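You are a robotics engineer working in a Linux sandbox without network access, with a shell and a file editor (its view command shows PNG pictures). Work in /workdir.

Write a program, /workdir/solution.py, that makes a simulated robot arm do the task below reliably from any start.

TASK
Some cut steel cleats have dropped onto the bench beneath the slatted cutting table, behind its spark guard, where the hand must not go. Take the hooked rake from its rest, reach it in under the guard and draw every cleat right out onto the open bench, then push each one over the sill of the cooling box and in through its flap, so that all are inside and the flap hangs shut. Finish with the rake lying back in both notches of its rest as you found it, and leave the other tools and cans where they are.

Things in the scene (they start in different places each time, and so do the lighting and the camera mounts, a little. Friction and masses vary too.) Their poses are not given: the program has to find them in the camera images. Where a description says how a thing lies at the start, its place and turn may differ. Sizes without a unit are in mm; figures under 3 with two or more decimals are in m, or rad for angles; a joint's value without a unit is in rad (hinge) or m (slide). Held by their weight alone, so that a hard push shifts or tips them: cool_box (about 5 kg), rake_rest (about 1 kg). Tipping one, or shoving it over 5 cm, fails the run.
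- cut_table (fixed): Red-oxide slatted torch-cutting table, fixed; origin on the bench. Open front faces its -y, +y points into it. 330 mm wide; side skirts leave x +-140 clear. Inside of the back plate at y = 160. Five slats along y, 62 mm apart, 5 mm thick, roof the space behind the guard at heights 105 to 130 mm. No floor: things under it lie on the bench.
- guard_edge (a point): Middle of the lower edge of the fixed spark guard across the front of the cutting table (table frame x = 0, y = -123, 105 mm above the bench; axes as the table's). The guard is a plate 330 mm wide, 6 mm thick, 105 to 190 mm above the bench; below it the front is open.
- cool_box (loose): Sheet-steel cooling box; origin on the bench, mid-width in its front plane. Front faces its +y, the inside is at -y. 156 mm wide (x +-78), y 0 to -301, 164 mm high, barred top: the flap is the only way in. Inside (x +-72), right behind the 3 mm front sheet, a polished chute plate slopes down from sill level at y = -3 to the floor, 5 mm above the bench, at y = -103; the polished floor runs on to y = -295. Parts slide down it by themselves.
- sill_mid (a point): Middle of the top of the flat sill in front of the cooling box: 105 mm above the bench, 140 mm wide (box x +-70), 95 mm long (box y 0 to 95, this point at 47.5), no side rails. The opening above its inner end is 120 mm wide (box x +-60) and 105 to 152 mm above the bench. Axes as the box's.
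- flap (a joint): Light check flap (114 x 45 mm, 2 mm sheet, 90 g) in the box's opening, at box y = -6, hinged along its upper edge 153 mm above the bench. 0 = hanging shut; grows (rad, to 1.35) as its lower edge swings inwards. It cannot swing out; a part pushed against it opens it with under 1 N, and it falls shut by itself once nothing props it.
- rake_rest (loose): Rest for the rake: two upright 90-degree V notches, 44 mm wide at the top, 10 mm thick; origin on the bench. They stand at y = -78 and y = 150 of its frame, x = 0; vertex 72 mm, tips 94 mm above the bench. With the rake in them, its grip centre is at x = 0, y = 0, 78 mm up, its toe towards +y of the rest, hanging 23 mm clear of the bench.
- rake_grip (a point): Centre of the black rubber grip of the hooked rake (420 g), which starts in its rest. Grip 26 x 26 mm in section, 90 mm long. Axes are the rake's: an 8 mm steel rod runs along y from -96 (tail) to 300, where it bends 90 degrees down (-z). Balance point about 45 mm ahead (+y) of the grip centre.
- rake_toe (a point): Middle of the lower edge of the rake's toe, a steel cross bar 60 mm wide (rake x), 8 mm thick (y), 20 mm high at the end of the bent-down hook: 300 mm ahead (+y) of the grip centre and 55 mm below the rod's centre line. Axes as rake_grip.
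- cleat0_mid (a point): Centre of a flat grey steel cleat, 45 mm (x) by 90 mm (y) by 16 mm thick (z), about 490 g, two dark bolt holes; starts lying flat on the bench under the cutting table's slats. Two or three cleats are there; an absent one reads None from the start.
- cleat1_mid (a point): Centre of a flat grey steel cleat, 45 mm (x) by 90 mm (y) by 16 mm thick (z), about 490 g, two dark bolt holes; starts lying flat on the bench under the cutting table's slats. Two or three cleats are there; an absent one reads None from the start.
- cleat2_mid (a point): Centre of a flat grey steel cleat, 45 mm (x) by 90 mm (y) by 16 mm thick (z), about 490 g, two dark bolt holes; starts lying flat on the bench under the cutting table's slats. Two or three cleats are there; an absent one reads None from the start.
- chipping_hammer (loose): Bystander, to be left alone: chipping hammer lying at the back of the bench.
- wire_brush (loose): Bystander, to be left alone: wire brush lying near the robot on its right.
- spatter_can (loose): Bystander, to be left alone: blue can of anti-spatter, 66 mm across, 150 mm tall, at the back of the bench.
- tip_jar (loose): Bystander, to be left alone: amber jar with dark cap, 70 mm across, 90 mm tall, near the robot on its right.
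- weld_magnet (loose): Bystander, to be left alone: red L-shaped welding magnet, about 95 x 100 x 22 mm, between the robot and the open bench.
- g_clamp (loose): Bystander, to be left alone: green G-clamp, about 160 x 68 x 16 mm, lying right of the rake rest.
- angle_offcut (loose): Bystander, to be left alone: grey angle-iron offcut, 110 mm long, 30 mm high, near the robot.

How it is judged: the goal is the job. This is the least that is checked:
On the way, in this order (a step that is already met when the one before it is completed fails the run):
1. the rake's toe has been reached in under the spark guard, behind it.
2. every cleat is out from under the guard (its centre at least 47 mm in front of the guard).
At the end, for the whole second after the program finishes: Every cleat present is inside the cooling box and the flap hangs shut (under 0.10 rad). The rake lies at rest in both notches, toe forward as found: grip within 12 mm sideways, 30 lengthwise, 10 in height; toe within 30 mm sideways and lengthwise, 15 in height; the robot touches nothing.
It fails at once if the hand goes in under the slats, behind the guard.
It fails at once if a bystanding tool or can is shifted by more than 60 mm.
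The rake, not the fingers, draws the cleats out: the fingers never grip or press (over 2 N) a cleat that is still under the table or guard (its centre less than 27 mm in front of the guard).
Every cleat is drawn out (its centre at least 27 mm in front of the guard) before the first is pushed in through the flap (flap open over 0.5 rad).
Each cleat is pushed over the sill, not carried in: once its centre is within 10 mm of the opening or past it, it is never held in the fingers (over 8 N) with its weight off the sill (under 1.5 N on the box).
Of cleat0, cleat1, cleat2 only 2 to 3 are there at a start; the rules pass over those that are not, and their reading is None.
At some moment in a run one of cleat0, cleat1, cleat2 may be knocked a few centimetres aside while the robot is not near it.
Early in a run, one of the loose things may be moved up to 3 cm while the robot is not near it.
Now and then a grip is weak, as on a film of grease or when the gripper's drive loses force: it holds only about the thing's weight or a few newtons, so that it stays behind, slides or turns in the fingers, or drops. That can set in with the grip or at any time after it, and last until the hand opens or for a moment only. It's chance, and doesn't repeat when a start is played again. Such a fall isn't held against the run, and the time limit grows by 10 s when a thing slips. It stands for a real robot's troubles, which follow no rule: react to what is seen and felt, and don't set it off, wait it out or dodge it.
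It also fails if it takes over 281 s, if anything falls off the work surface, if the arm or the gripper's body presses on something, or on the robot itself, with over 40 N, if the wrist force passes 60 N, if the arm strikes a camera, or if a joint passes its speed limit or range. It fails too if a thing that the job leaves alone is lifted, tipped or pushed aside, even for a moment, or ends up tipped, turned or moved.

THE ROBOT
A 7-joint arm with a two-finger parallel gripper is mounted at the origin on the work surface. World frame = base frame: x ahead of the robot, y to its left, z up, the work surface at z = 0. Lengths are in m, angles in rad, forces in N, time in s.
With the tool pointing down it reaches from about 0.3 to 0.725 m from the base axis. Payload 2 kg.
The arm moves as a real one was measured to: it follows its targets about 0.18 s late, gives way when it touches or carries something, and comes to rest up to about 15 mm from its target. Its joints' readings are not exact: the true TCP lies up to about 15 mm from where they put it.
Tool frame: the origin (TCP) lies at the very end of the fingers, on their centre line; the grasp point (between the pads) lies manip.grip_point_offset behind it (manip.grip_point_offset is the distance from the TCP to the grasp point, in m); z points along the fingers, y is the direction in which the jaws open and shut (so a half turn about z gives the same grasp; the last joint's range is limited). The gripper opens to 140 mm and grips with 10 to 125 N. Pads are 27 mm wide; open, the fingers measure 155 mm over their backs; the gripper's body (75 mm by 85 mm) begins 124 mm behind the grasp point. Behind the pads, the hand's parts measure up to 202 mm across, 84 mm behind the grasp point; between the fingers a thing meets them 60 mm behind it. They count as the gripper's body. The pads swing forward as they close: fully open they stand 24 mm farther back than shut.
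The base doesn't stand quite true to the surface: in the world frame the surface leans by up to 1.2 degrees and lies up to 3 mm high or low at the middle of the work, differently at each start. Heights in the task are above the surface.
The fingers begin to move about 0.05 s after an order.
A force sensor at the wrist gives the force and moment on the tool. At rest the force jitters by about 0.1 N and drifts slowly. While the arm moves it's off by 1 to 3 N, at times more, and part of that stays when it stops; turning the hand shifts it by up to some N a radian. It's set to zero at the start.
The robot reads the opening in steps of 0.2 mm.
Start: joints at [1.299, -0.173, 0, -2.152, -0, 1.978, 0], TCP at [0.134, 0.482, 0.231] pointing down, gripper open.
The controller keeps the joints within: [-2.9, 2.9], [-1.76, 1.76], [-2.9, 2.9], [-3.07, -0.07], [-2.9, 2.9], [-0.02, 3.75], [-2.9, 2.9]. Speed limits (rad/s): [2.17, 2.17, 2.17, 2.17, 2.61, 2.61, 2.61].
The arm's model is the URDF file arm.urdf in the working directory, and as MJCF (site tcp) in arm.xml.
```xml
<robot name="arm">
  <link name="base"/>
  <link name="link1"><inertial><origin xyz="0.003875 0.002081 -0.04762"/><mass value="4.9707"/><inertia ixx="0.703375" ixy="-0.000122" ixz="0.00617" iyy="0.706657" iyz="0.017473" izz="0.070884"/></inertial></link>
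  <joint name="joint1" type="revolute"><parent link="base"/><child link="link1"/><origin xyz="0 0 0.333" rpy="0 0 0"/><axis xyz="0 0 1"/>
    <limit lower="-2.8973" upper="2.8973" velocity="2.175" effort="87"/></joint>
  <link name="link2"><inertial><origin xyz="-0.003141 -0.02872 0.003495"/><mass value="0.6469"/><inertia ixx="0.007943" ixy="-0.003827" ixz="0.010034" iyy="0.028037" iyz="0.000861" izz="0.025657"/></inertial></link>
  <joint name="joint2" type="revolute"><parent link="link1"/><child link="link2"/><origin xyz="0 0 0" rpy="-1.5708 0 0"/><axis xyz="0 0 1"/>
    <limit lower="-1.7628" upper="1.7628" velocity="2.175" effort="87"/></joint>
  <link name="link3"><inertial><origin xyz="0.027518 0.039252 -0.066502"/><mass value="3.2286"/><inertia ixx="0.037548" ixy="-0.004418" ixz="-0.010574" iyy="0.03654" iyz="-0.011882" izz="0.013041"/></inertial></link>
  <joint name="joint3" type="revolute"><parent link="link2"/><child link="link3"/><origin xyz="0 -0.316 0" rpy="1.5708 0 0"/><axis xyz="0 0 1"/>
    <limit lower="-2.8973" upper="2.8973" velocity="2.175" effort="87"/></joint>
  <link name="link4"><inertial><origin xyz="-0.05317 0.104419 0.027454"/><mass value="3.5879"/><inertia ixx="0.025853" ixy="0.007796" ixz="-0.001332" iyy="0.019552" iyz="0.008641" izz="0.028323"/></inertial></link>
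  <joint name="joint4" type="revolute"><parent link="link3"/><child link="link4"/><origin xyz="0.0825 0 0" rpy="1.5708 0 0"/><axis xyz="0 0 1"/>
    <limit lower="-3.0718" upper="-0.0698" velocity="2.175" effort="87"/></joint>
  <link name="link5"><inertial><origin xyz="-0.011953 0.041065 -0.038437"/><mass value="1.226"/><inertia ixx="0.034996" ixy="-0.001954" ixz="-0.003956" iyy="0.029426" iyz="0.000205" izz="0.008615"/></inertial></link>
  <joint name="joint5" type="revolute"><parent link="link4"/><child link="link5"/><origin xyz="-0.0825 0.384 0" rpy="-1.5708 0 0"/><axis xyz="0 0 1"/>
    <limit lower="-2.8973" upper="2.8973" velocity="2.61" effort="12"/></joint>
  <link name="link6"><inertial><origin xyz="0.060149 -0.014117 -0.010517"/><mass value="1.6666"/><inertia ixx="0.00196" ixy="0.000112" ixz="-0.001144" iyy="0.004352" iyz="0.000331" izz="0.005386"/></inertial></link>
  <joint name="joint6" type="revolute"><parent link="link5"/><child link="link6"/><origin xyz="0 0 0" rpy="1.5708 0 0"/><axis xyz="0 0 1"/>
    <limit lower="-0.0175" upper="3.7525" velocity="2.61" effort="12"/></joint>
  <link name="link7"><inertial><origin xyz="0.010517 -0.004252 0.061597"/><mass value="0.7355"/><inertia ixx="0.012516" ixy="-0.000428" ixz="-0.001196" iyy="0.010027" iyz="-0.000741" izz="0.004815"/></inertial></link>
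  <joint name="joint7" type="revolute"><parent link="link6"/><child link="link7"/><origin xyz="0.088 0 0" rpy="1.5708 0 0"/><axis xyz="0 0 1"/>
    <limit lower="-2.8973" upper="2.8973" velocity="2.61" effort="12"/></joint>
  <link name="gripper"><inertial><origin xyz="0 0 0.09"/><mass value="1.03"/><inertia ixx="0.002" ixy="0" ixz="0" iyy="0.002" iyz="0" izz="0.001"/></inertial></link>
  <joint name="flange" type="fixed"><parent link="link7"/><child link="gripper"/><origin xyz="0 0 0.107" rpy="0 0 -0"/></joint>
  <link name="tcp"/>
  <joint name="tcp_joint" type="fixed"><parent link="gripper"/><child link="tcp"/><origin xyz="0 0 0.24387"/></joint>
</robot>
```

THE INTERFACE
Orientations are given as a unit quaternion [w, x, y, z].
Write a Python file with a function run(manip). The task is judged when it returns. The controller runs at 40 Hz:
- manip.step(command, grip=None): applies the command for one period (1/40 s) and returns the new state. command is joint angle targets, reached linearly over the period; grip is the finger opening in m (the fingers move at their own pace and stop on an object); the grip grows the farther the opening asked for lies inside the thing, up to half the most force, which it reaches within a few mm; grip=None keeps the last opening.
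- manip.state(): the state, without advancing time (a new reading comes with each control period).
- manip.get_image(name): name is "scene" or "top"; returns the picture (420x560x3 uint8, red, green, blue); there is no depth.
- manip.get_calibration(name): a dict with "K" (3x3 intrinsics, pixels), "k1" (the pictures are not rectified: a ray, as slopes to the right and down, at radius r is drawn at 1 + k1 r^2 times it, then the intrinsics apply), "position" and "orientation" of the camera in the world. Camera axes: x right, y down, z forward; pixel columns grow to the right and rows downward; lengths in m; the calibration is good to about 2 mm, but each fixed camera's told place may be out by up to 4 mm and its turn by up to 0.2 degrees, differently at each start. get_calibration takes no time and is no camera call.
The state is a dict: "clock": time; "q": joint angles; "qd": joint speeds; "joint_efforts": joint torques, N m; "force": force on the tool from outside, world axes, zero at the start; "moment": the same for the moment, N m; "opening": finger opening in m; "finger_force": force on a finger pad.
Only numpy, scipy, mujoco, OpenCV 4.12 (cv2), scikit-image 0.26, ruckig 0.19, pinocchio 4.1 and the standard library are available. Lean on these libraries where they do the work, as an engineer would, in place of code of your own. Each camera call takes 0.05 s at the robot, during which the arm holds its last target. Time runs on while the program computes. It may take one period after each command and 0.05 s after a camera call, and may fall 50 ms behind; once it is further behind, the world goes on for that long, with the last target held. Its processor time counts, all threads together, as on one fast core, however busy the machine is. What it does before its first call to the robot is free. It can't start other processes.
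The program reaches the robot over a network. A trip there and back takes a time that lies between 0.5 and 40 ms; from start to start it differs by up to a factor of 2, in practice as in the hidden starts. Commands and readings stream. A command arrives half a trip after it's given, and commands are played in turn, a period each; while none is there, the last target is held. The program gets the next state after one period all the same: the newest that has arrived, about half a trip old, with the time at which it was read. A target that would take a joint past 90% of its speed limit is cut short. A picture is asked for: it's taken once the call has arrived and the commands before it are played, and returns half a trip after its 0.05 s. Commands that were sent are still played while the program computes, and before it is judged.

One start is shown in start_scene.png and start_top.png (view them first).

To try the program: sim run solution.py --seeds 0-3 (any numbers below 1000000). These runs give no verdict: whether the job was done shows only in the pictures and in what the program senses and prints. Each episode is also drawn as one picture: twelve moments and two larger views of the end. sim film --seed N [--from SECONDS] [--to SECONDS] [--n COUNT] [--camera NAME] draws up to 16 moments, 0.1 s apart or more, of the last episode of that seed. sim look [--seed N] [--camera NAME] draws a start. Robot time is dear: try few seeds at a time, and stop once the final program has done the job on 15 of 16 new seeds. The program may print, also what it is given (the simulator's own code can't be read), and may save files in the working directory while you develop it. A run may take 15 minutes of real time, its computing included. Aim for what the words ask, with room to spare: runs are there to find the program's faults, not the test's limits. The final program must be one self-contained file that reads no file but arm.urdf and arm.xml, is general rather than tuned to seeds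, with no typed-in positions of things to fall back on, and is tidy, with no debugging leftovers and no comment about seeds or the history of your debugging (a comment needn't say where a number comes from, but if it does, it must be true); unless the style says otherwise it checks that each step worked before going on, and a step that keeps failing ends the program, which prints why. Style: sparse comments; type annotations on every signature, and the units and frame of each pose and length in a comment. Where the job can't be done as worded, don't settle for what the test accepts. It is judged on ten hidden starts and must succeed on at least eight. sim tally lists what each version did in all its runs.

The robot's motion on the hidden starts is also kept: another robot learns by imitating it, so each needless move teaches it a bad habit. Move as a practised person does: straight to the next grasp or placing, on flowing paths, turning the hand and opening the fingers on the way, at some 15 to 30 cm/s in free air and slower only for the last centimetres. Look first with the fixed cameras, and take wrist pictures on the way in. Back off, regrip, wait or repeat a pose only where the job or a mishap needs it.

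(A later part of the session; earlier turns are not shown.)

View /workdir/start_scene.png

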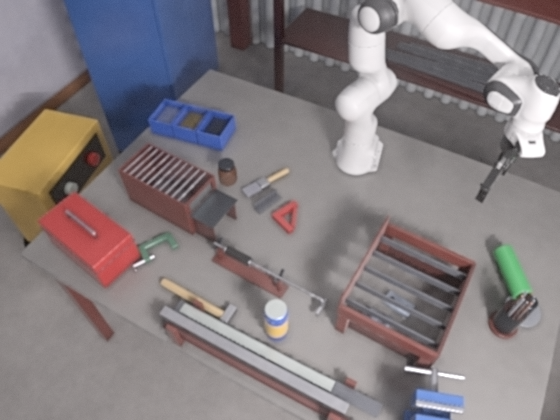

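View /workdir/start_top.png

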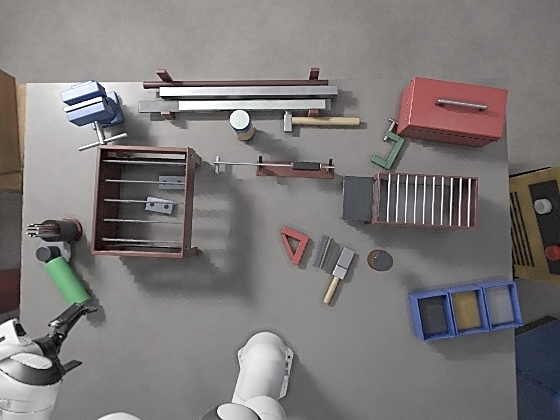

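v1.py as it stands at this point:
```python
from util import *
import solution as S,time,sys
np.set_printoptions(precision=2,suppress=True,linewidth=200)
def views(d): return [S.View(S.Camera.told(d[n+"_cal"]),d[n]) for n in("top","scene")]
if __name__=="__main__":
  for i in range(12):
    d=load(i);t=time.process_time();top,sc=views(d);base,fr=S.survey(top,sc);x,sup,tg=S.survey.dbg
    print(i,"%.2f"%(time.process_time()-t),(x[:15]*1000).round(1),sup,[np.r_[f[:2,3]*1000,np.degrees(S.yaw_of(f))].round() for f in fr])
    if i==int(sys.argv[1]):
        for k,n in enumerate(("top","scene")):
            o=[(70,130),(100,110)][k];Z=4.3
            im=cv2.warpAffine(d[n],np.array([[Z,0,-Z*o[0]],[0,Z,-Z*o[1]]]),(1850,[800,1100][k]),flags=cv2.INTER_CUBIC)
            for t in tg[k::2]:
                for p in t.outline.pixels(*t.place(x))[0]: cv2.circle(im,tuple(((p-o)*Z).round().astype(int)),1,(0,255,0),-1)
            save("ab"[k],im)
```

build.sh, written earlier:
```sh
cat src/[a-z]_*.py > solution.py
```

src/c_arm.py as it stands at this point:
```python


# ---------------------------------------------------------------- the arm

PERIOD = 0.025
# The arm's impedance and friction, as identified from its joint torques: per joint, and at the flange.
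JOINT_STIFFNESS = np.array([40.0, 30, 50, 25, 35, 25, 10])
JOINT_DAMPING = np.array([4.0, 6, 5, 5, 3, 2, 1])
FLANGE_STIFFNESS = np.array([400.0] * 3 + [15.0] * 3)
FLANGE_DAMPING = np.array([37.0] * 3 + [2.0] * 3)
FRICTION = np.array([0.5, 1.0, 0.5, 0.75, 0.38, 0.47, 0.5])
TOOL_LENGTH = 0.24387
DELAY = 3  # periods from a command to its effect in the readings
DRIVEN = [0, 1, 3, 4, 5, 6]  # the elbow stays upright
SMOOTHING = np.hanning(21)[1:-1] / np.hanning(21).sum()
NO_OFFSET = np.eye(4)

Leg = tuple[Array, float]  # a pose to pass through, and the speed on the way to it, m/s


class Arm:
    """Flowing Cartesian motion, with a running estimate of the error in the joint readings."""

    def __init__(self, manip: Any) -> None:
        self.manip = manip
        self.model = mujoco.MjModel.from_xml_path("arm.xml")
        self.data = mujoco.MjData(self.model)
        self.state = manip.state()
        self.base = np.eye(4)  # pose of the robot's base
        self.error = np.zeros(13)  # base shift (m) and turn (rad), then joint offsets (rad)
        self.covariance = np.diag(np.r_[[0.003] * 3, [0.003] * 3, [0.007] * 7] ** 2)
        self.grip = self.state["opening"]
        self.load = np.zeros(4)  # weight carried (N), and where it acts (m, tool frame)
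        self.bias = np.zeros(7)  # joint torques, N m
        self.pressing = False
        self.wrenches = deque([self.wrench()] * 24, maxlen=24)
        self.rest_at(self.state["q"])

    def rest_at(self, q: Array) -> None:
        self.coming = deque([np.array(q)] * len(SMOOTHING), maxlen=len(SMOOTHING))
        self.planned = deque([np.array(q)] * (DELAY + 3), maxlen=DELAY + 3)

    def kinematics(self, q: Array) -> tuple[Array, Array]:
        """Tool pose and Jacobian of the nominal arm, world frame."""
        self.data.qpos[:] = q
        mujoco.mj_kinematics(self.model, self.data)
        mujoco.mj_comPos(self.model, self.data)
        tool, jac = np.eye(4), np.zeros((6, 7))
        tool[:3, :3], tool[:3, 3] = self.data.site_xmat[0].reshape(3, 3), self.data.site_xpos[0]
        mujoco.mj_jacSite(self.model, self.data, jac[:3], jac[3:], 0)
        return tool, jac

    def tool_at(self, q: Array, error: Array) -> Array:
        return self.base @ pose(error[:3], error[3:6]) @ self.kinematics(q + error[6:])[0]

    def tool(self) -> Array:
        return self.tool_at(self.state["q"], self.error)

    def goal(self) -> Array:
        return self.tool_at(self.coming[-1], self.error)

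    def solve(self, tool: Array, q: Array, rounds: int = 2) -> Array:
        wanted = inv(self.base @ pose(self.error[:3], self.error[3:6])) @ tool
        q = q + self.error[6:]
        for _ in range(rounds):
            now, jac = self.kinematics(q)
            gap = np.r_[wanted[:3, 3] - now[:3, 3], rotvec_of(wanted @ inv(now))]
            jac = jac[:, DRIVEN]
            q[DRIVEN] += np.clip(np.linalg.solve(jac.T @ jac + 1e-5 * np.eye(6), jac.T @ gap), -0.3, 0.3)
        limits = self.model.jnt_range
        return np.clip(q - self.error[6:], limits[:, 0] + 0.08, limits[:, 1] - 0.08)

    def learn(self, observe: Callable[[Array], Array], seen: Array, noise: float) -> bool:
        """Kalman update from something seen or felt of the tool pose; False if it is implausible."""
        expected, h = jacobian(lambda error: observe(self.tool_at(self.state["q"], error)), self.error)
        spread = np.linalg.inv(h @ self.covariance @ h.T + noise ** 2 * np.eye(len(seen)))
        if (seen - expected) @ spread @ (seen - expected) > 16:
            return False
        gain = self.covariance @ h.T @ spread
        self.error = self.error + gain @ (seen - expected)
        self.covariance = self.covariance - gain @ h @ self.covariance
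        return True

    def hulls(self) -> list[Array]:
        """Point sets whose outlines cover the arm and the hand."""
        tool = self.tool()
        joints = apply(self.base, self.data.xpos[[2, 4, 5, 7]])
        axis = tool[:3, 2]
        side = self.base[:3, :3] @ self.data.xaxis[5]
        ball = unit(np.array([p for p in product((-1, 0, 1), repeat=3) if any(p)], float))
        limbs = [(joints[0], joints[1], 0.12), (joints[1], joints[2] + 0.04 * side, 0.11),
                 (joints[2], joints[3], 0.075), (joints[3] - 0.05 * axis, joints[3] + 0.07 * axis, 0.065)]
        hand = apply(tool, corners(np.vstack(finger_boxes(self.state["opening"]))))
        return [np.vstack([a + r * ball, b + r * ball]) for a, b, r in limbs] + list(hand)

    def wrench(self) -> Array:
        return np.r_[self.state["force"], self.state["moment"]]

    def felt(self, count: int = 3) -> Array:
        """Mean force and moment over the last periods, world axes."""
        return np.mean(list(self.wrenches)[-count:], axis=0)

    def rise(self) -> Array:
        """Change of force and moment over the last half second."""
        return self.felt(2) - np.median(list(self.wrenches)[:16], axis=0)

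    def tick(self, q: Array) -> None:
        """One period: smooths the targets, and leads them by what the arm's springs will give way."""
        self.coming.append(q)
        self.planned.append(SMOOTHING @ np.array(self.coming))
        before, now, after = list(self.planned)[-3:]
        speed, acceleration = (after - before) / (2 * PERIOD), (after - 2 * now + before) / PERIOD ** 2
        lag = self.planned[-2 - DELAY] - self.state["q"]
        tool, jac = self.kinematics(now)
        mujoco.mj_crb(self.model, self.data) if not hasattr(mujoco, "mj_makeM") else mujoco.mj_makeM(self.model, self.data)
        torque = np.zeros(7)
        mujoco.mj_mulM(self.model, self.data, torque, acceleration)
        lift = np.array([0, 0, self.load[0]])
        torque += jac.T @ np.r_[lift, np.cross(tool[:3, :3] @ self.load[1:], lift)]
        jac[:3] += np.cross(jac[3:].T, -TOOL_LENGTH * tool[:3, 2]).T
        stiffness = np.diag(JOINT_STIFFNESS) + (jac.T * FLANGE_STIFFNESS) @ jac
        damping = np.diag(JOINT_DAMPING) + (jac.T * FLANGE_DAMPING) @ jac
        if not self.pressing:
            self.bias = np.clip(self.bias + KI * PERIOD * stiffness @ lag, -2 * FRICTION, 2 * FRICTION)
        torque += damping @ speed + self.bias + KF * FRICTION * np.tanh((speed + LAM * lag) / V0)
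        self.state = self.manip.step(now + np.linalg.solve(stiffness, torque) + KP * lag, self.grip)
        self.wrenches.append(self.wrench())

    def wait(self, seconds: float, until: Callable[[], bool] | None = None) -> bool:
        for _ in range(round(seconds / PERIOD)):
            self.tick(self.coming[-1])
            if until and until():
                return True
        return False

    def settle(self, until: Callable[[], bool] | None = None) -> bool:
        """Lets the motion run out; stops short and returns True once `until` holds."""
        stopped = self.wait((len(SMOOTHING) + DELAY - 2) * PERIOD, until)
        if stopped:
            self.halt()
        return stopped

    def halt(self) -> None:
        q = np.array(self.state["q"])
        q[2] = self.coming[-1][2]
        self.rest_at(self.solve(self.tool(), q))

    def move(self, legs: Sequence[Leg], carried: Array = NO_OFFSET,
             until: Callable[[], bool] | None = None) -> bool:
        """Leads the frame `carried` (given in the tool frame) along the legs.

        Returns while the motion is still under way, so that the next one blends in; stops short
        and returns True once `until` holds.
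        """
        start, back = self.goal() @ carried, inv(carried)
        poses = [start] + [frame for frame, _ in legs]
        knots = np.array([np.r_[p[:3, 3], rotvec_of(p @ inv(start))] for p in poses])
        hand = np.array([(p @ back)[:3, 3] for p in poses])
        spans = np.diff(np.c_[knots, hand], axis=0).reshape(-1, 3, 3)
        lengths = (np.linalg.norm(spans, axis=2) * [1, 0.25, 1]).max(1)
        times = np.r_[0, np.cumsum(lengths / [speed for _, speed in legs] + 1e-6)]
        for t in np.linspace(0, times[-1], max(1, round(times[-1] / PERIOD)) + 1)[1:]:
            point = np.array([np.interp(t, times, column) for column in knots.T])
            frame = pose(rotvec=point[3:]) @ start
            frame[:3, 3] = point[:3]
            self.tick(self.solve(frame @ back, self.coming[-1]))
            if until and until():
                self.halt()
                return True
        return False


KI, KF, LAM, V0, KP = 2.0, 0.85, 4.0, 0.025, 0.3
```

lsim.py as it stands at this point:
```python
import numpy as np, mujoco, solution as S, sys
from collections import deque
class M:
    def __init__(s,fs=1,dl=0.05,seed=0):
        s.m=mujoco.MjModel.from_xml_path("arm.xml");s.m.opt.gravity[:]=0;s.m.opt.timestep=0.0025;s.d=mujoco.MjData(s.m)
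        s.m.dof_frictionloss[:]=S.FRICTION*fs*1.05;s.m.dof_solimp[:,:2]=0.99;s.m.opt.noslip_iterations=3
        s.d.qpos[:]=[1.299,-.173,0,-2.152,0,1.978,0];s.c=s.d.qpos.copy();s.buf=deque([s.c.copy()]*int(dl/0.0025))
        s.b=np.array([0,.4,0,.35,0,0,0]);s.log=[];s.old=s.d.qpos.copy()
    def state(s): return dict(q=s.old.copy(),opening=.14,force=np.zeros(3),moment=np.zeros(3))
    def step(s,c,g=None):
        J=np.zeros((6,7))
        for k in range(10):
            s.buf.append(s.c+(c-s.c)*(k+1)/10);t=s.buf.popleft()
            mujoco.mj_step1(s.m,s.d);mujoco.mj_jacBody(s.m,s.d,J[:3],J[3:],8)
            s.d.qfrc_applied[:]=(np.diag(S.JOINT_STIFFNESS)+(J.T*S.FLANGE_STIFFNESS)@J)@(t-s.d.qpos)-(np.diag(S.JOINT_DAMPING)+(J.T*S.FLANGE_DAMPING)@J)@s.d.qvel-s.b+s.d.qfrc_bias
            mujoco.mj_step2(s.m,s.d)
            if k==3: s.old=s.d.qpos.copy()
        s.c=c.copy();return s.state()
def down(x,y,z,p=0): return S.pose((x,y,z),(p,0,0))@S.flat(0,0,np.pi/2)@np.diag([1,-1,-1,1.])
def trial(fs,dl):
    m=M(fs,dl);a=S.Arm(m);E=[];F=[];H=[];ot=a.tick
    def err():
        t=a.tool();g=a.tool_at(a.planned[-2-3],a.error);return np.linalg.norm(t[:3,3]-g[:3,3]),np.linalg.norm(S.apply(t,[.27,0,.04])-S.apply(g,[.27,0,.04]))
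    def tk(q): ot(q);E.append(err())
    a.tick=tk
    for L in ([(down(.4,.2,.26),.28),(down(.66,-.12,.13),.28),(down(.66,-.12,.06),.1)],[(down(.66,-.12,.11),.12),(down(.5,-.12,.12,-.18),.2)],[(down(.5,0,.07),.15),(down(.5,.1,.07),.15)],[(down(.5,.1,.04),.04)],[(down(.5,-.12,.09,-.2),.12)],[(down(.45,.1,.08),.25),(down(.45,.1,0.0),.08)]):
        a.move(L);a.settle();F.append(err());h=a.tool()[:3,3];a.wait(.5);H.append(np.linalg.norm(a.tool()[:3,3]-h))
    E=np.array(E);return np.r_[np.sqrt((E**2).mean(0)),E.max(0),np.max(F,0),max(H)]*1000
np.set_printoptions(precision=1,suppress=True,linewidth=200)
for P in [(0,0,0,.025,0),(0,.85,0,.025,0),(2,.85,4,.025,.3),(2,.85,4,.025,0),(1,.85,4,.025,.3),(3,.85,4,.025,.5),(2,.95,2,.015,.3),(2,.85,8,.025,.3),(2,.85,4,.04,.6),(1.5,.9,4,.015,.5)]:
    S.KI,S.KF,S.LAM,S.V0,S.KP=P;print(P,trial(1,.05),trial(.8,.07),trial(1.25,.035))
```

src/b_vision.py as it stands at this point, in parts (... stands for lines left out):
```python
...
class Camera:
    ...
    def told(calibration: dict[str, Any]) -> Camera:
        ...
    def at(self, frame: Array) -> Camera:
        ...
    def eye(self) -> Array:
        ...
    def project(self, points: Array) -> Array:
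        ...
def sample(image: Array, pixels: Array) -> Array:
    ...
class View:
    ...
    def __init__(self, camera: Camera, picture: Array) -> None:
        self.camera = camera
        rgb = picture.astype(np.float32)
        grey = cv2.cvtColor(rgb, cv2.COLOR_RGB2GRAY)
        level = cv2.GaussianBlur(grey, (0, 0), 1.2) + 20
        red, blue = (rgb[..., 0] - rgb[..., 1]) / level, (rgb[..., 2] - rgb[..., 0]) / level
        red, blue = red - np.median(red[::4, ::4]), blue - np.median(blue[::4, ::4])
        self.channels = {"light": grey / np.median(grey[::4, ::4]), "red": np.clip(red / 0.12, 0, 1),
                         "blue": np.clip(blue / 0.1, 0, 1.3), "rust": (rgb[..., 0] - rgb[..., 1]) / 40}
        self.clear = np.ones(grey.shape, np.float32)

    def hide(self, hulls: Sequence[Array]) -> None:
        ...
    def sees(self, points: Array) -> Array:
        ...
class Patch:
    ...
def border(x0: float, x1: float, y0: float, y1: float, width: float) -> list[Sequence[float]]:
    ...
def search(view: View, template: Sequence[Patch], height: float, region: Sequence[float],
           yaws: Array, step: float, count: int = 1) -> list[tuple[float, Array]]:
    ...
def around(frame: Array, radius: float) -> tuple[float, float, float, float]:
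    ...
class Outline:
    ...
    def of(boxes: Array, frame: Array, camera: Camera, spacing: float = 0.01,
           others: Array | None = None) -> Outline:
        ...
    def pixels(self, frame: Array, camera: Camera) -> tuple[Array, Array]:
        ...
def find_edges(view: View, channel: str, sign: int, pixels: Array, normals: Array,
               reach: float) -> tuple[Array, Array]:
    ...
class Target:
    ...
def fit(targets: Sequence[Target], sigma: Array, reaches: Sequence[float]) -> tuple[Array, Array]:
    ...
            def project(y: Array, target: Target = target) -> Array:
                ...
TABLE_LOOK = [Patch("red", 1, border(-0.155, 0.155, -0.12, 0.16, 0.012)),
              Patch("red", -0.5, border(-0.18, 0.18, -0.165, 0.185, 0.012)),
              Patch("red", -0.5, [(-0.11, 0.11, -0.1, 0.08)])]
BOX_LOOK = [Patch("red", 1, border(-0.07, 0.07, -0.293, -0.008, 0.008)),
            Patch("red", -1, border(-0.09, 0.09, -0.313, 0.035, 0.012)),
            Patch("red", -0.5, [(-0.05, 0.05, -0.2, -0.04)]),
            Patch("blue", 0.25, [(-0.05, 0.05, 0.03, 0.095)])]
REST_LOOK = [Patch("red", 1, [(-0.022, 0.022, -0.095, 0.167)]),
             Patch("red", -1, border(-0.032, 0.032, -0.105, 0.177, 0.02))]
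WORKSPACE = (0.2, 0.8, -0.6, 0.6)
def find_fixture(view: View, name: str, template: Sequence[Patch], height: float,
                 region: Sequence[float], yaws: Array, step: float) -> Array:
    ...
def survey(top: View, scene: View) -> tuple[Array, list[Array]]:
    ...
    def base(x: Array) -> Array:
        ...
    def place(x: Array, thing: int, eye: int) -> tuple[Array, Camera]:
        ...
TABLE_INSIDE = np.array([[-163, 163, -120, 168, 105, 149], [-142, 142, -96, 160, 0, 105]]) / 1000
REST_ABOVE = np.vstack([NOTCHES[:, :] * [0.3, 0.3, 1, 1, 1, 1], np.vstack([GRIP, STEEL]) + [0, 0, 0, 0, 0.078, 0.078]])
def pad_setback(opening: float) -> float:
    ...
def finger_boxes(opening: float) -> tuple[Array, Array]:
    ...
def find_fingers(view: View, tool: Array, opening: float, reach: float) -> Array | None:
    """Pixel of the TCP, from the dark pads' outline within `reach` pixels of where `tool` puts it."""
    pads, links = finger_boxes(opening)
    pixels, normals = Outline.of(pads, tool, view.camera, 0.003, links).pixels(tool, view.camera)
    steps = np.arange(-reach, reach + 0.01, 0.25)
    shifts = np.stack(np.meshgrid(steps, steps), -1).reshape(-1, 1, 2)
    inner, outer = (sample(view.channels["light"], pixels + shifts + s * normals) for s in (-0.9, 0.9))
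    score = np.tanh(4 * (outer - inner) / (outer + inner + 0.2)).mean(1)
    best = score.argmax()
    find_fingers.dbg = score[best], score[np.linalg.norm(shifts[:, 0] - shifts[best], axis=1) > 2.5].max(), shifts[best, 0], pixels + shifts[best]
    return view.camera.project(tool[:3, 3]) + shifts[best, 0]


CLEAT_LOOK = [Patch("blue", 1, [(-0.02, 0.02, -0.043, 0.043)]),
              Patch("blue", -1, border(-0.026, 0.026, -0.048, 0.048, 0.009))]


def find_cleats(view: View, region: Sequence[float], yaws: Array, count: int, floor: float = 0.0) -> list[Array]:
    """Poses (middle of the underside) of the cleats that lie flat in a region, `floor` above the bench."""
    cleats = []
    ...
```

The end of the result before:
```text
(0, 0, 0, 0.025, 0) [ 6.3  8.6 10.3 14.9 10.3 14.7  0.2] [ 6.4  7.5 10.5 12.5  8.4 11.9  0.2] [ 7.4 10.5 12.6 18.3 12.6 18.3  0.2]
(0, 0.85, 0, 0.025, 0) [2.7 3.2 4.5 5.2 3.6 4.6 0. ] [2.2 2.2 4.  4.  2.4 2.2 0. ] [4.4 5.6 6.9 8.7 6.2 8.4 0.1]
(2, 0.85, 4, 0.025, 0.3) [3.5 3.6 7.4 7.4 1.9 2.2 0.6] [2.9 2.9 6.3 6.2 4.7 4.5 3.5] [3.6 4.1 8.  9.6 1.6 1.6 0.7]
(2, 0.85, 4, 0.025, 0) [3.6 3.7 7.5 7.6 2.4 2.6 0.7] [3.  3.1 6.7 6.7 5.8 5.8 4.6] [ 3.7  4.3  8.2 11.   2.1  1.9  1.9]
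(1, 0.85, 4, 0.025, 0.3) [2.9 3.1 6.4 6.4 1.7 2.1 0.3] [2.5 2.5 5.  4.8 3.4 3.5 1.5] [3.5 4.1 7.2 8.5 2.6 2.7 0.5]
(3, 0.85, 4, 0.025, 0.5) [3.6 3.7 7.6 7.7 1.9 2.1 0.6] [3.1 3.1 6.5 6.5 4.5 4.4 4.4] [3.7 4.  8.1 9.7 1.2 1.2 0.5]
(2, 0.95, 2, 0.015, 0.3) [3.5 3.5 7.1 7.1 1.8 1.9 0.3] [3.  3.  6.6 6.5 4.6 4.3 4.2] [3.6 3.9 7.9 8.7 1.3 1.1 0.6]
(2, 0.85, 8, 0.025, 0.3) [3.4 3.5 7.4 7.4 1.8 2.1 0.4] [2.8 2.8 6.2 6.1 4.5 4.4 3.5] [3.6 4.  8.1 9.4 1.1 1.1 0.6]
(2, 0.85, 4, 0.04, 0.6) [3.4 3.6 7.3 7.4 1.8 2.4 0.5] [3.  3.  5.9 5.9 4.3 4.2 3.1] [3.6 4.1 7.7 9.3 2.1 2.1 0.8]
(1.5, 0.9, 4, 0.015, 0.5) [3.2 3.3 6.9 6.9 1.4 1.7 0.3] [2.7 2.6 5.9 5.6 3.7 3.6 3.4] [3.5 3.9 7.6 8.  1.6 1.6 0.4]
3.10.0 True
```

```bash
cd /workdir; python - <<'E'
s=open("src/c_arm.py").read()
s=s.replace('mujoco.mj_crb(self.model, self.data) if not hasattr(mujoco, "mj_makeM") else ','')
s=s.replace("DELAY = 3","DELAY = 4").replace("+ DELAY - 2)","+ DELAY - 3)")
s=s.replace('''        tool, jac = self.kinematics(now)
''','''        along = (self.planned[-1 - DELAY] - self.planned[-3 - DELAY]) / 2
        lag -= along * np.clip(lag @ along / (along @ along + 1e-12), -1, 1)  # the delay varies
        tool, jac = self.kinematics(now)
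''')
open("src/c_arm.py","w").write(s)
s=open("lsim.py").read()
s=s.replace("t=a.tool();g=a.tool_at(a.planned[-2-3],a.error);return np","t=a.tool();P=list(a.planned);g=min([a.tool_at(P[i]+(P[i+1]-P[i])*u,a.error) for i in range(5) for u in (0,.25,.5,.75)],key=lambda g:np.linalg.norm(g[:3,3]-t[:3,3]));return np")
s=s.replace("trial(1,.05),trial(.8,.07),trial(1.25,.035)","trial(1,.065),trial(.8,.08),trial(1.25,.05)").replace("(0,0,0,.025,0),","")
open("lsim.py","w").write(s)
E
sh build.sh; python lsim.py
```

```text
(0, 0.85, 0, 0.025, 0) [2.3 2.7 4.2 5.  3.4 4.4 0. ] [1.7 1.7 2.8 2.9 2.3 2.1 0.1] [3.4 4.5 6.3 8.6 6.1 8.3 0.1]
(2, 0.85, 4, 0.025, 0.3) [1.3 1.6 3.5 4.2 2.8 2.9 1.3] [0.8 0.8 2.2 2.4 1.2 1.3 0.8] [1.9 2.5 5.6 7.4 4.3 4.3 2.6]
(2, 0.85, 4, 0.025, 0) [1.5 1.8 4.2 4.6 3.2 3.2 1.5] [0.8 0.9 2.2 2.5 1.5 1.7 0.6] [2.2 2.8 6.1 7.8 4.8 4.8 2.9]
(1, 0.85, 4, 0.025, 0.3) [1.4 1.7 3.4 4.  3.2 3.3 0.6] [0.8 0.8 1.8 1.8 1.6 1.6 0.4] [2.2 2.9 5.  7.7 4.9 5.  1.6]
(3, 0.85, 4, 0.025, 0.5) [1.2 1.6 3.8 5.2 2.4 2.5 1.6] [0.7 0.8 2.2 2.8 1.1 1.1 1. ] [1.7 2.2 5.  7.1 3.4 3.6 3.4]
(2, 0.95, 2, 0.015, 0.3) [1.1 1.2 3.  2.9 2.7 2.6 0.9] [1.  1.1 2.8 3.1 2.8 3.1 1.4] [1.8 2.2 5.4 6.  4.  4.1 1.9]
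(2, 0.85, 8, 0.025, 0.3) [1.2 1.5 3.4 4.5 2.5 2.6 1.6] [0.7 0.8 1.7 2.  1.  0.9 0.6] [1.8 2.3 5.5 7.4 3.7 3.9 2.8]
(2, 0.85, 4, 0.04, 0.6) [1.4 1.7 3.4 5.1 3.  3.2 1.5] [1.  1.1 2.7 2.4 1.7 1.6 1.2] [1.9 2.5 5.2 7.3 4.2 4.4 2.5]
(1.5, 0.9, 4, 0.015, 0.5) [1.1 1.3 2.6 3.1 2.5 2.5 0.7] [0.6 0.6 1.6 1.6 0.9 0.9 0.1] [1.6 2.1 4.2 6.4 3.7 3.8 2.2]
```

```bash
cd /workdir; python - <<'E'
s=open("src/c_arm.py").read()
s=s.replace("KI * PERIOD","1.5 * PERIOD").replace("KF * FRICTION * np.tanh((speed + LAM * lag) / V0)","0.9 * FRICTION * np.tanh((speed + 5 * lag) / 0.015)").replace("KP * lag","0.5 * lag").replace("\n\nKI, KF, LAM, V0, KP = 2.0, 0.85, 4.0, 0.025, 0.3\n","")
open("src/c_arm.py","w").write(s)
s=open("src/b_vision.py").read()
i=s.index("CLEAT_LOOK =")
s=s[:i]+'''HOLES = [(-0.005, 0.005, y - 0.005, y + 0.005) for y in (-0.024, 0.024)]
CLEAT_LOOK = [Patch("blue", 1, [(-0.02, 0.02, -0.043, 0.043)]),
              Patch("blue", -1, border(-0.026, 0.026, -0.048, 0.048, 0.009))]
DRILLED_LOOK = [Patch("light", -1, HOLES), Patch("light", 1, [(-0.017, 0.017, -0.012, 0.012)])]
RIM = np.array([(np.cos(a), np.sin(a), 0) for a in np.arange(12) * np.pi / 6])
HOLE_RIMS = Outline(np.vstack([0.0075 * RIM + (0, y, 0.016) for y in (-0.024, 0.024)]), np.vstack([RIM, RIM]))


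def find_cleats(view: View, template: Sequence[Patch], region: Sequence[float], count: int,
                least: float, floor: float = 0.0) -> list[Array]:
    """Poses (middle of the underside) of cleats that lie flat, `floor` above the bench."""
    cleats = []
    yaws = np.radians(np.arange(-90, 90, 7.5))
    find_cleats.dbg = []
    for score, frame in search(view, template, floor + 0.016, region, yaws, 0.004, count):
        find_cleats.dbg.append(score)
        if score > least:
            frame[2, 3] = floor
            face = Outline.of(CLEAT + [0, 0, 0, 0, 0.015, 0], frame, view.camera, 0.005)

            def place(x: Array, frame: Array = frame) -> tuple[Array, Camera]:
                return frame @ flat(*x), view.camera
            targets = [Target(view, face, place, ("light", 0), ("light", 0)),
                       Target(view, HOLE_RIMS, place, ("light", 1), ("light", 1))]
            cleats.append(frame @ flat(*fit(targets, np.array([0.003, 0.003, 0.08]), (2, 1.5, 1))[0]))
    return cleats


def find_magnet(view: View, region: Sequence[float]) -> tuple[Array, Array] | None:
    """Pose and bounding box of the bright red thing lying in a region."""
    step = 0.004
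    xs, ys = np.arange(region[0], region[1], step), np.arange(region[2], region[3], step)
    pixels = view.camera.project(np.stack([*np.meshgrid(xs, ys), np.full((len(ys), len(xs)), 0.018)], -1))
    red = (sample(view.channels["rust"], pixels) > 1.1) & (sample(view.clear, pixels) > 0.5)
    blobs = cv2.findContours(red.astype(np.uint8), cv2.RETR_EXTERNAL, cv2.CHAIN_APPROX_SIMPLE)[0]
    blobs = [b for b in blobs if 0.004 < cv2.contourArea(cv2.convexHull(b)) * step ** 2 < 0.012]
    if not blobs:
        return None
    x, y, width, length = np.array(cv2.boundingRect(max(blobs, key=cv2.contourArea))) * step
    return flat(xs[0] + x, ys[0] + y, 0), np.array([[-step, width, -step, length, 0, 0.022]])


def line_points(start: Sequence[float], end: Sequence[float], count: int) -> Array:
    """Points along a line, and beside each the next point 1 mm on."""
    points = np.linspace(start, end, count)
    return np.stack([points, points + 0.001 * unit(points[-1] - points[0])])


RAKE_LINES = np.concatenate([line_points((0, 0.06, 0), (0, 0.296, 0), 24), line_points((0, -0.092, 0), (0, -0.055, 0), 4),
                             line_points((0, 0.3, -0.008), (0, 0.3, -0.03), 3),
                             line_points((-0.026, 0.3, -0.04), (0.026, 0.3, -0.04), 10),
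                             line_points((0, -0.038, 0), (0, 0.038, 0), 10)], axis=1)


def rake_scores(view: View, frames: Array) -> Array:
    """How well the picture shows thin steel and a dark grip where each rake pose would put them."""
    points = np.einsum("nij,akj->anki", frames[:, :3, :3], RAKE_LINES) + frames[:, None, :3, 3]
    at, on = view.camera.project(points)
    along = unit(on - at)
    across = along[..., ::-1] * [1, -1]
    seen = sample(view.clear, at)

    def ridge(channel: str, part: slice, width: float, sign: int) -> Array:
        a, b, c = (sign * sample(view.channels[channel], at[:, part] + s * across[:, part]) for s in (-width, 0, width))
        return b - 0.75 * np.maximum(a, c) - 0.25 * np.minimum(a, c)

    steel, grip = slice(0, -10), slice(-10, None)
    shine = ridge("light", steel, 2.0, 1)
    merit = np.tanh(np.maximum(shine, -0.4 * shine) / 0.12 + np.maximum(ridge("blue", steel, 3.5, 1), 0) / 0.25)
    dark = np.tanh(ridge("light", grip, 6.0, -1) / 0.3)
    ends = sum(np.tanh((sample(view.channels["light"], at[:, k] + 3.5 * s * along[:, k])
                        - sample(view.channels["light"], at[:, k] + 0.5 * s * along[:, k])) / 0.4) * seen[:, k]
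               for k, s in ((-10, -1), (-1, 1)))
    return ((merit * seen[:, steel]).sum(1) + (dark * seen[:, grip]).sum(1) + 4 * ends) / (at.shape[1] + 8)


def track_rake(views: Sequence[View], frame: Array, sigma: Sequence[float], pivot: float = 0.0) -> tuple[float, Array]:
    """Best score and pose of the rake near `frame`, by the cross-entropy method.

    `sigma` is the spread of shifts (m) along and turns (rad) about the rake's axes, the turns
    being about the point `pivot` m ahead of the grip's centre.
    """
    random = np.random.default_rng(0)
    mean, spread = np.zeros(6), np.diag(sigma)
    for count in (700, 300, 300, 200, 200, 200):
        x = mean + random.standard_normal((count, 6)) @ spread
        x[0] = mean
        moves = np.tile(np.eye(4), (count, 1, 1))
        moves[:, :3, :3], moves[:, :3, 3] = Rotation.from_rotvec(x[:, 3:]).as_matrix(), x[:, :3]
        frames = frame @ pose((0, pivot, 0)) @ moves @ pose((0, -pivot, 0))
        scores = sum(rake_scores(view, frames) for view in views) / len(views) - 0.003 * ((x / sigma) ** 2).sum(1)
        elite = np.argsort(-scores)[:20]
        mean = x[elite[0]]
        spread = np.linalg.cholesky(np.cov(x[elite].T) + np.diag(np.square(sigma)) * 1e-3).T
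    return float(scores[elite[0]]), frames[elite[0]]


GRIP_LOOK = [Patch("light", -1, [(-0.009, 0.009, -0.04, 0.04)]),
             Patch("light", 1, border(-0.016, 0.016, -0.048, 0.048, 0.008))]


def find_rake(top: View, scene: View) -> tuple[float, Array]:
    """Score and pose of the rake wherever it lies, on its toe or on either side."""
    guesses = []
    for _, grip in search(top, GRIP_LOOK, 0.03, WORKSPACE, np.radians(np.arange(-90, 90, 7.5)), 0.005, 5):
        for turn, (height, pitch, roll) in product((0, np.pi), ((0.019, 0.12, 0), (0.06, 0, 0), (0.015, 0.05, 1), (0.015, 0.05, -1))):
            centre = grip[:3, 3] + (top.camera.eye - grip[:3, 3]) * (height - 0.019) / top.camera.eye[2]
            frames = np.array([flat(*centre[:2], yaw_of(grip) + turn + more, height) @ pose(rotvec=(pitch, 0, 0))
                               @ pose(rotvec=(0, roll * np.pi / 2, 0)) for more in np.linspace(-0.14, 0.14, 29)])
            scores = rake_scores(top, frames)
            guesses.append((scores.max(), frames[scores.argmax()]))
    guesses.sort(key=lambda guess: -guess[0])
    sigma = (0.008, 0.006, 0.008, 0.05, 0.1, 0.05)
    return max((track_rake((top, scene), frame, sigma) for _, frame in guesses[:6]), key=lambda found: found[0])
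'''
s=s.replace("np.clip(blue / 0.1, 0, 1.3)","np.clip(blue / 0.1, -0.3, 1.3)")
s=s.replace('''    return view.camera.project(tool[:3, 3]) + shifts[best, 0]''','''    if score[best] < 0.35:
        return None
    return view.camera.project(tool[:3, 3]) + shifts[best, 0]''')
open("src/b_vision.py","w").write(s)
E
sh build.sh; cat > v4.py <<'E'
from v1 import *
from v3h import *
C=[]
for i in range(12):
    d=load(i);top,sc=views(d);base,fr=S.survey(top,sc);true=fr[2]@S.pose((0,0,.078))
    def df(f): e=S.inv(true)@f;return np.r_[e[:3,3]*1000,(S.apply(e,[0,.3,-.055])-[0,.3,-.055])*1000,np.degrees(S.rotvec_of(e)[1])].round()
    t0=time.process_time();s,f=S.track_rake((top,sc),true@S.pose((0,.02,.005),(.1,0,0)),(.002,.015,.006,.1,.01,.01),0.028);t1=time.process_time()
    s2,f2=S.find_rake(top,sc);t2=time.process_time()
    m=S.find_magnet(top,(0.2,0.6,-0.25,0.12));m2=S.find_magnet(sc,(0.2,0.6,-0.25,0.12))
    top.hide(S.apply(fr[0],S.corners(np.vstack([S.TABLE,S.SLATS]))))
    cl=S.find_cleats(top,S.CLEAT_LOOK,S.around(fr[0],0.14),4,0.45)
    print(i,"%.2f"%s,df(f),"%.3f | %.2f"%(t1-t0,s2),df(f2),"%.2f"%(t2-t1),np.array(S.find_cleats.dbg),[x and (x[0][:2,3],x[1][0,[1,3]]) for x in (m,m2)])
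    C.append(crop(d["top"],top.camera.project(S.apply(fr[0],[0,-0.02,0])),np.vstack([S.Outline.of(S.CLEAT+[0,0,0,0,.015,0],c,top.camera,0.004).pixels(c,top.camera)[0] for c in cl]),5,450))
save("c",np.vstack([np.hstack(C[i:i+4]) for i in range(0,12,4)]))
E
cat > v3h.py <<'E'
import numpy as np,cv2
def crop(im,uv,pts,Z=7,n=300):
    M=np.array([[Z,0,n/2-Z*uv[0]],[0,Z,n/2-Z*uv[1]]]);o=cv2.warpAffine(im,M,(n,n),flags=cv2.INTER_CUBIC)
    for p in pts: cv2.circle(o,tuple((M@np.r_[p,1]).round().astype(int)),1,(0,255,0),-1)
    return o
E
python v4.py
```

View /workdir/pics/c.png

```text
0 0.84 [ 1. -2.  3.  1. -2.  3. -0.] 0.081 | 0.50 [-394.  739.  -58. -101.  365.   35.  -74.] 0.58 [0.76 0.67 0.66 0.28] [(array([ 0.25, -0.15]), array([0.13, 0.08])), (array([ 0.25, -0.15]), array([0.14, 0.09]))]
1 0.89 [ 1. -4. -0.  4. -3.  4.  0.] 0.082 | 0.52 [ 60. 493.   1.  45. 494.   9.  -2.] 0.58 [0.82 0.67 0.23 0.21] [(array([ 0.3 , -0.09]), array([0.12, 0.08])), (array([ 0.3 , -0.09]), array([0.14, 0.08]))]
2 0.85 [ 1.  0.  5.  1.  0.  4. -0.] 0.080 | 0.52 [ -36.  729.  -52. -338.  381.   11.   70.] 0.57 [0.68 0.67 0.66 0.27] [(array([ 0.3 , -0.07]), array([0.13, 0.08])), (array([ 0.3 , -0.07]), array([0.14, 0.09]))]
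3 0.79 [ 1. -1.  0. -1. -1.  4.  0.] 0.083 | 0.59 [-397.  594.  -66. -414.  -10.    7.  -11.] 0.60 [0.71 0.68 0.26 0.2 ] [(array([ 0.28, -0.12]), array([0.13, 0.08])), (array([ 0.28, -0.13]), array([0.14, 0.09]))]
4 0.83 [ 0. -1.  1. -1. -1.  0. -0.] 0.083 | 0.56 [-324.  656.  -62. -370.   54.    6.    4.] 0.58 [0.69 0.64 0.62 0.26] [(array([ 0.28, -0.08]), array([0.13, 0.08])), (array([ 0.27, -0.09]), array([0.15, 0.09]))]
5 0.85 [ 1. -1.  3.  1. -1.  7. -0.] 0.084 | 0.58 [-380.  605.  -67. -346.    3.  -29.  -11.] 0.57 [0.77 0.74 0.68 0.29] [(array([ 0.29, -0.07]), array([0.12, 0.08])), (array([ 0.28, -0.07]), array([0.14, 0.08]))]
6 0.82 [ 0. -2. -2. -1. -1.  2.  0.] 0.081 | 0.61 [-297.  714.  -52. -340.  112.    9.   -4.] 0.58 [0.71 0.67 0.64 0.31] [(array([ 0.3 , -0.11]), array([0.12, 0.07])), (array([ 0.3 , -0.12]), array([0.13, 0.08]))]
7 0.74 [-0. -2.  2. -2. -1.  5. -0.] 0.081 | 0.62 [-330.  549.  -72. -309.  552.  -30.    1.] 0.58 [0.68 0.63 0.21 0.2 ] [(array([ 0.25, -0.09]), array([0.13, 0.09])), (array([ 0.24, -0.1 ]), array([0.14, 0.1 ]))]
8 0.86 [ 2. -2.  1.  2. -2. -2. -0.] 0.082 | 0.64 [-308.  728.  -52. -355.  127.    3.   -1.] 0.57 [0.77 0.73 0.25 0.25] [(array([ 0.27, -0.09]), array([0.13, 0.09])), (array([ 0.27, -0.09]), array([0.14, 0.09]))]
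9 0.80 [ 2. -0.  3.  1. -0.  3.  0.] 0.080 | 0.58 [-402.  589.  -84. -311.    0.    7.    5.] 0.54 [0.79 0.74 0.67 0.22] [(array([ 0.27, -0.08]), array([0.13, 0.08])), (array([ 0.27, -0.09]), array([0.14, 0.09]))]
10 0.84 [ 1. -1.  0.  1. -1. -0.  0.] 0.073 | 0.62 [-295.  648.  -60. -345.   47.  -10.    0.] 0.51 [0.62 0.6  0.24 0.19] [(array([ 0.26, -0.07]), array([0.12, 0.08])), (array([ 0.26, -0.07]), array([0.14, 0.09]))]
11 0.86 [ 1. -1.  4.  3. -0.  8. -0.] 0.077 | 0.53 [ 32. 653. -55. -39.  57.   2.  -4.] 0.53 [0.74 0.72 0.68 0.33] [(array([ 0.29, -0.09]), array([0.13, 0.08])), (array([ 0.28, -0.09]), array([0.14, 0.09]))]
```

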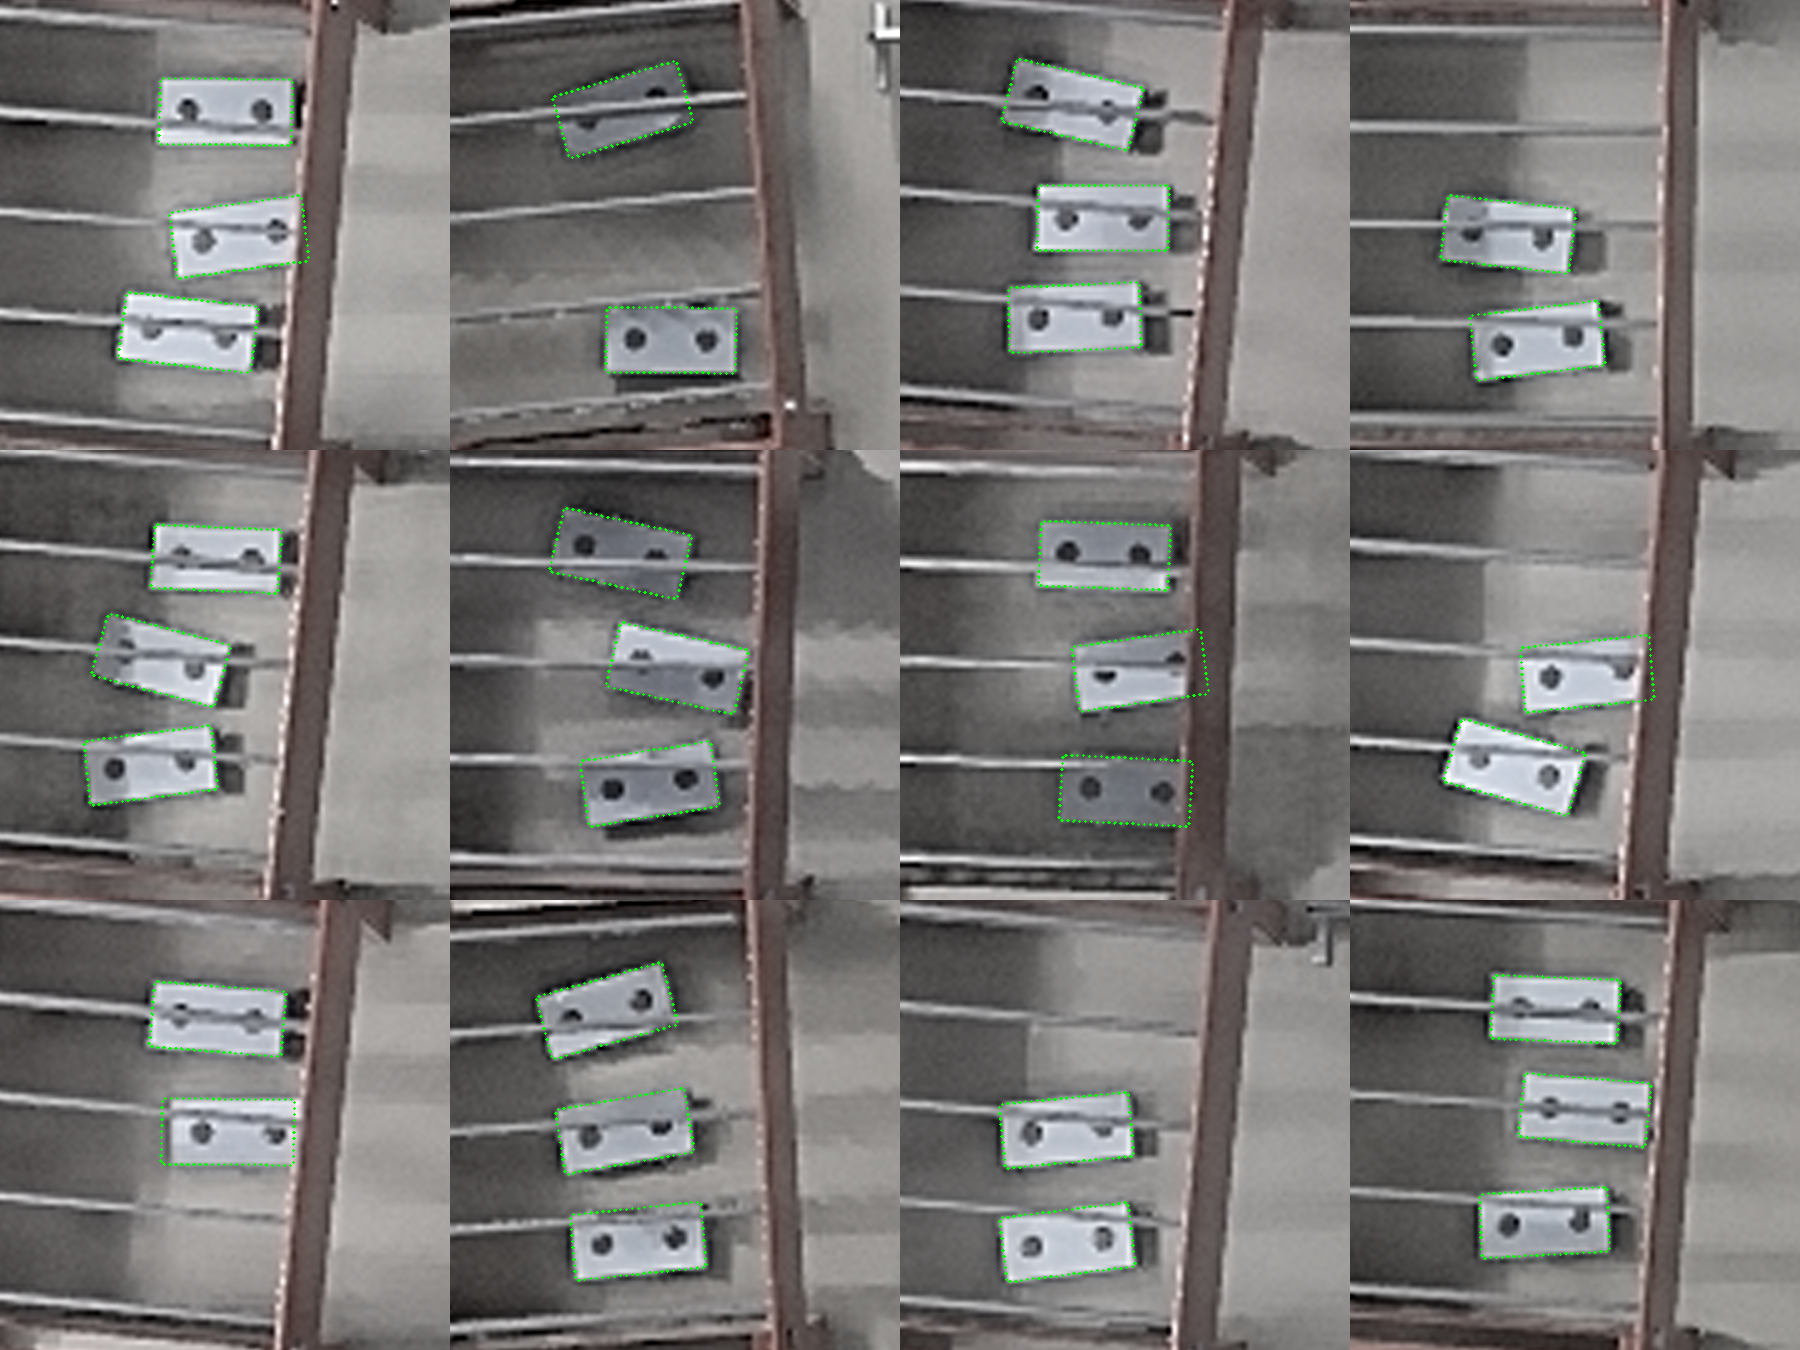

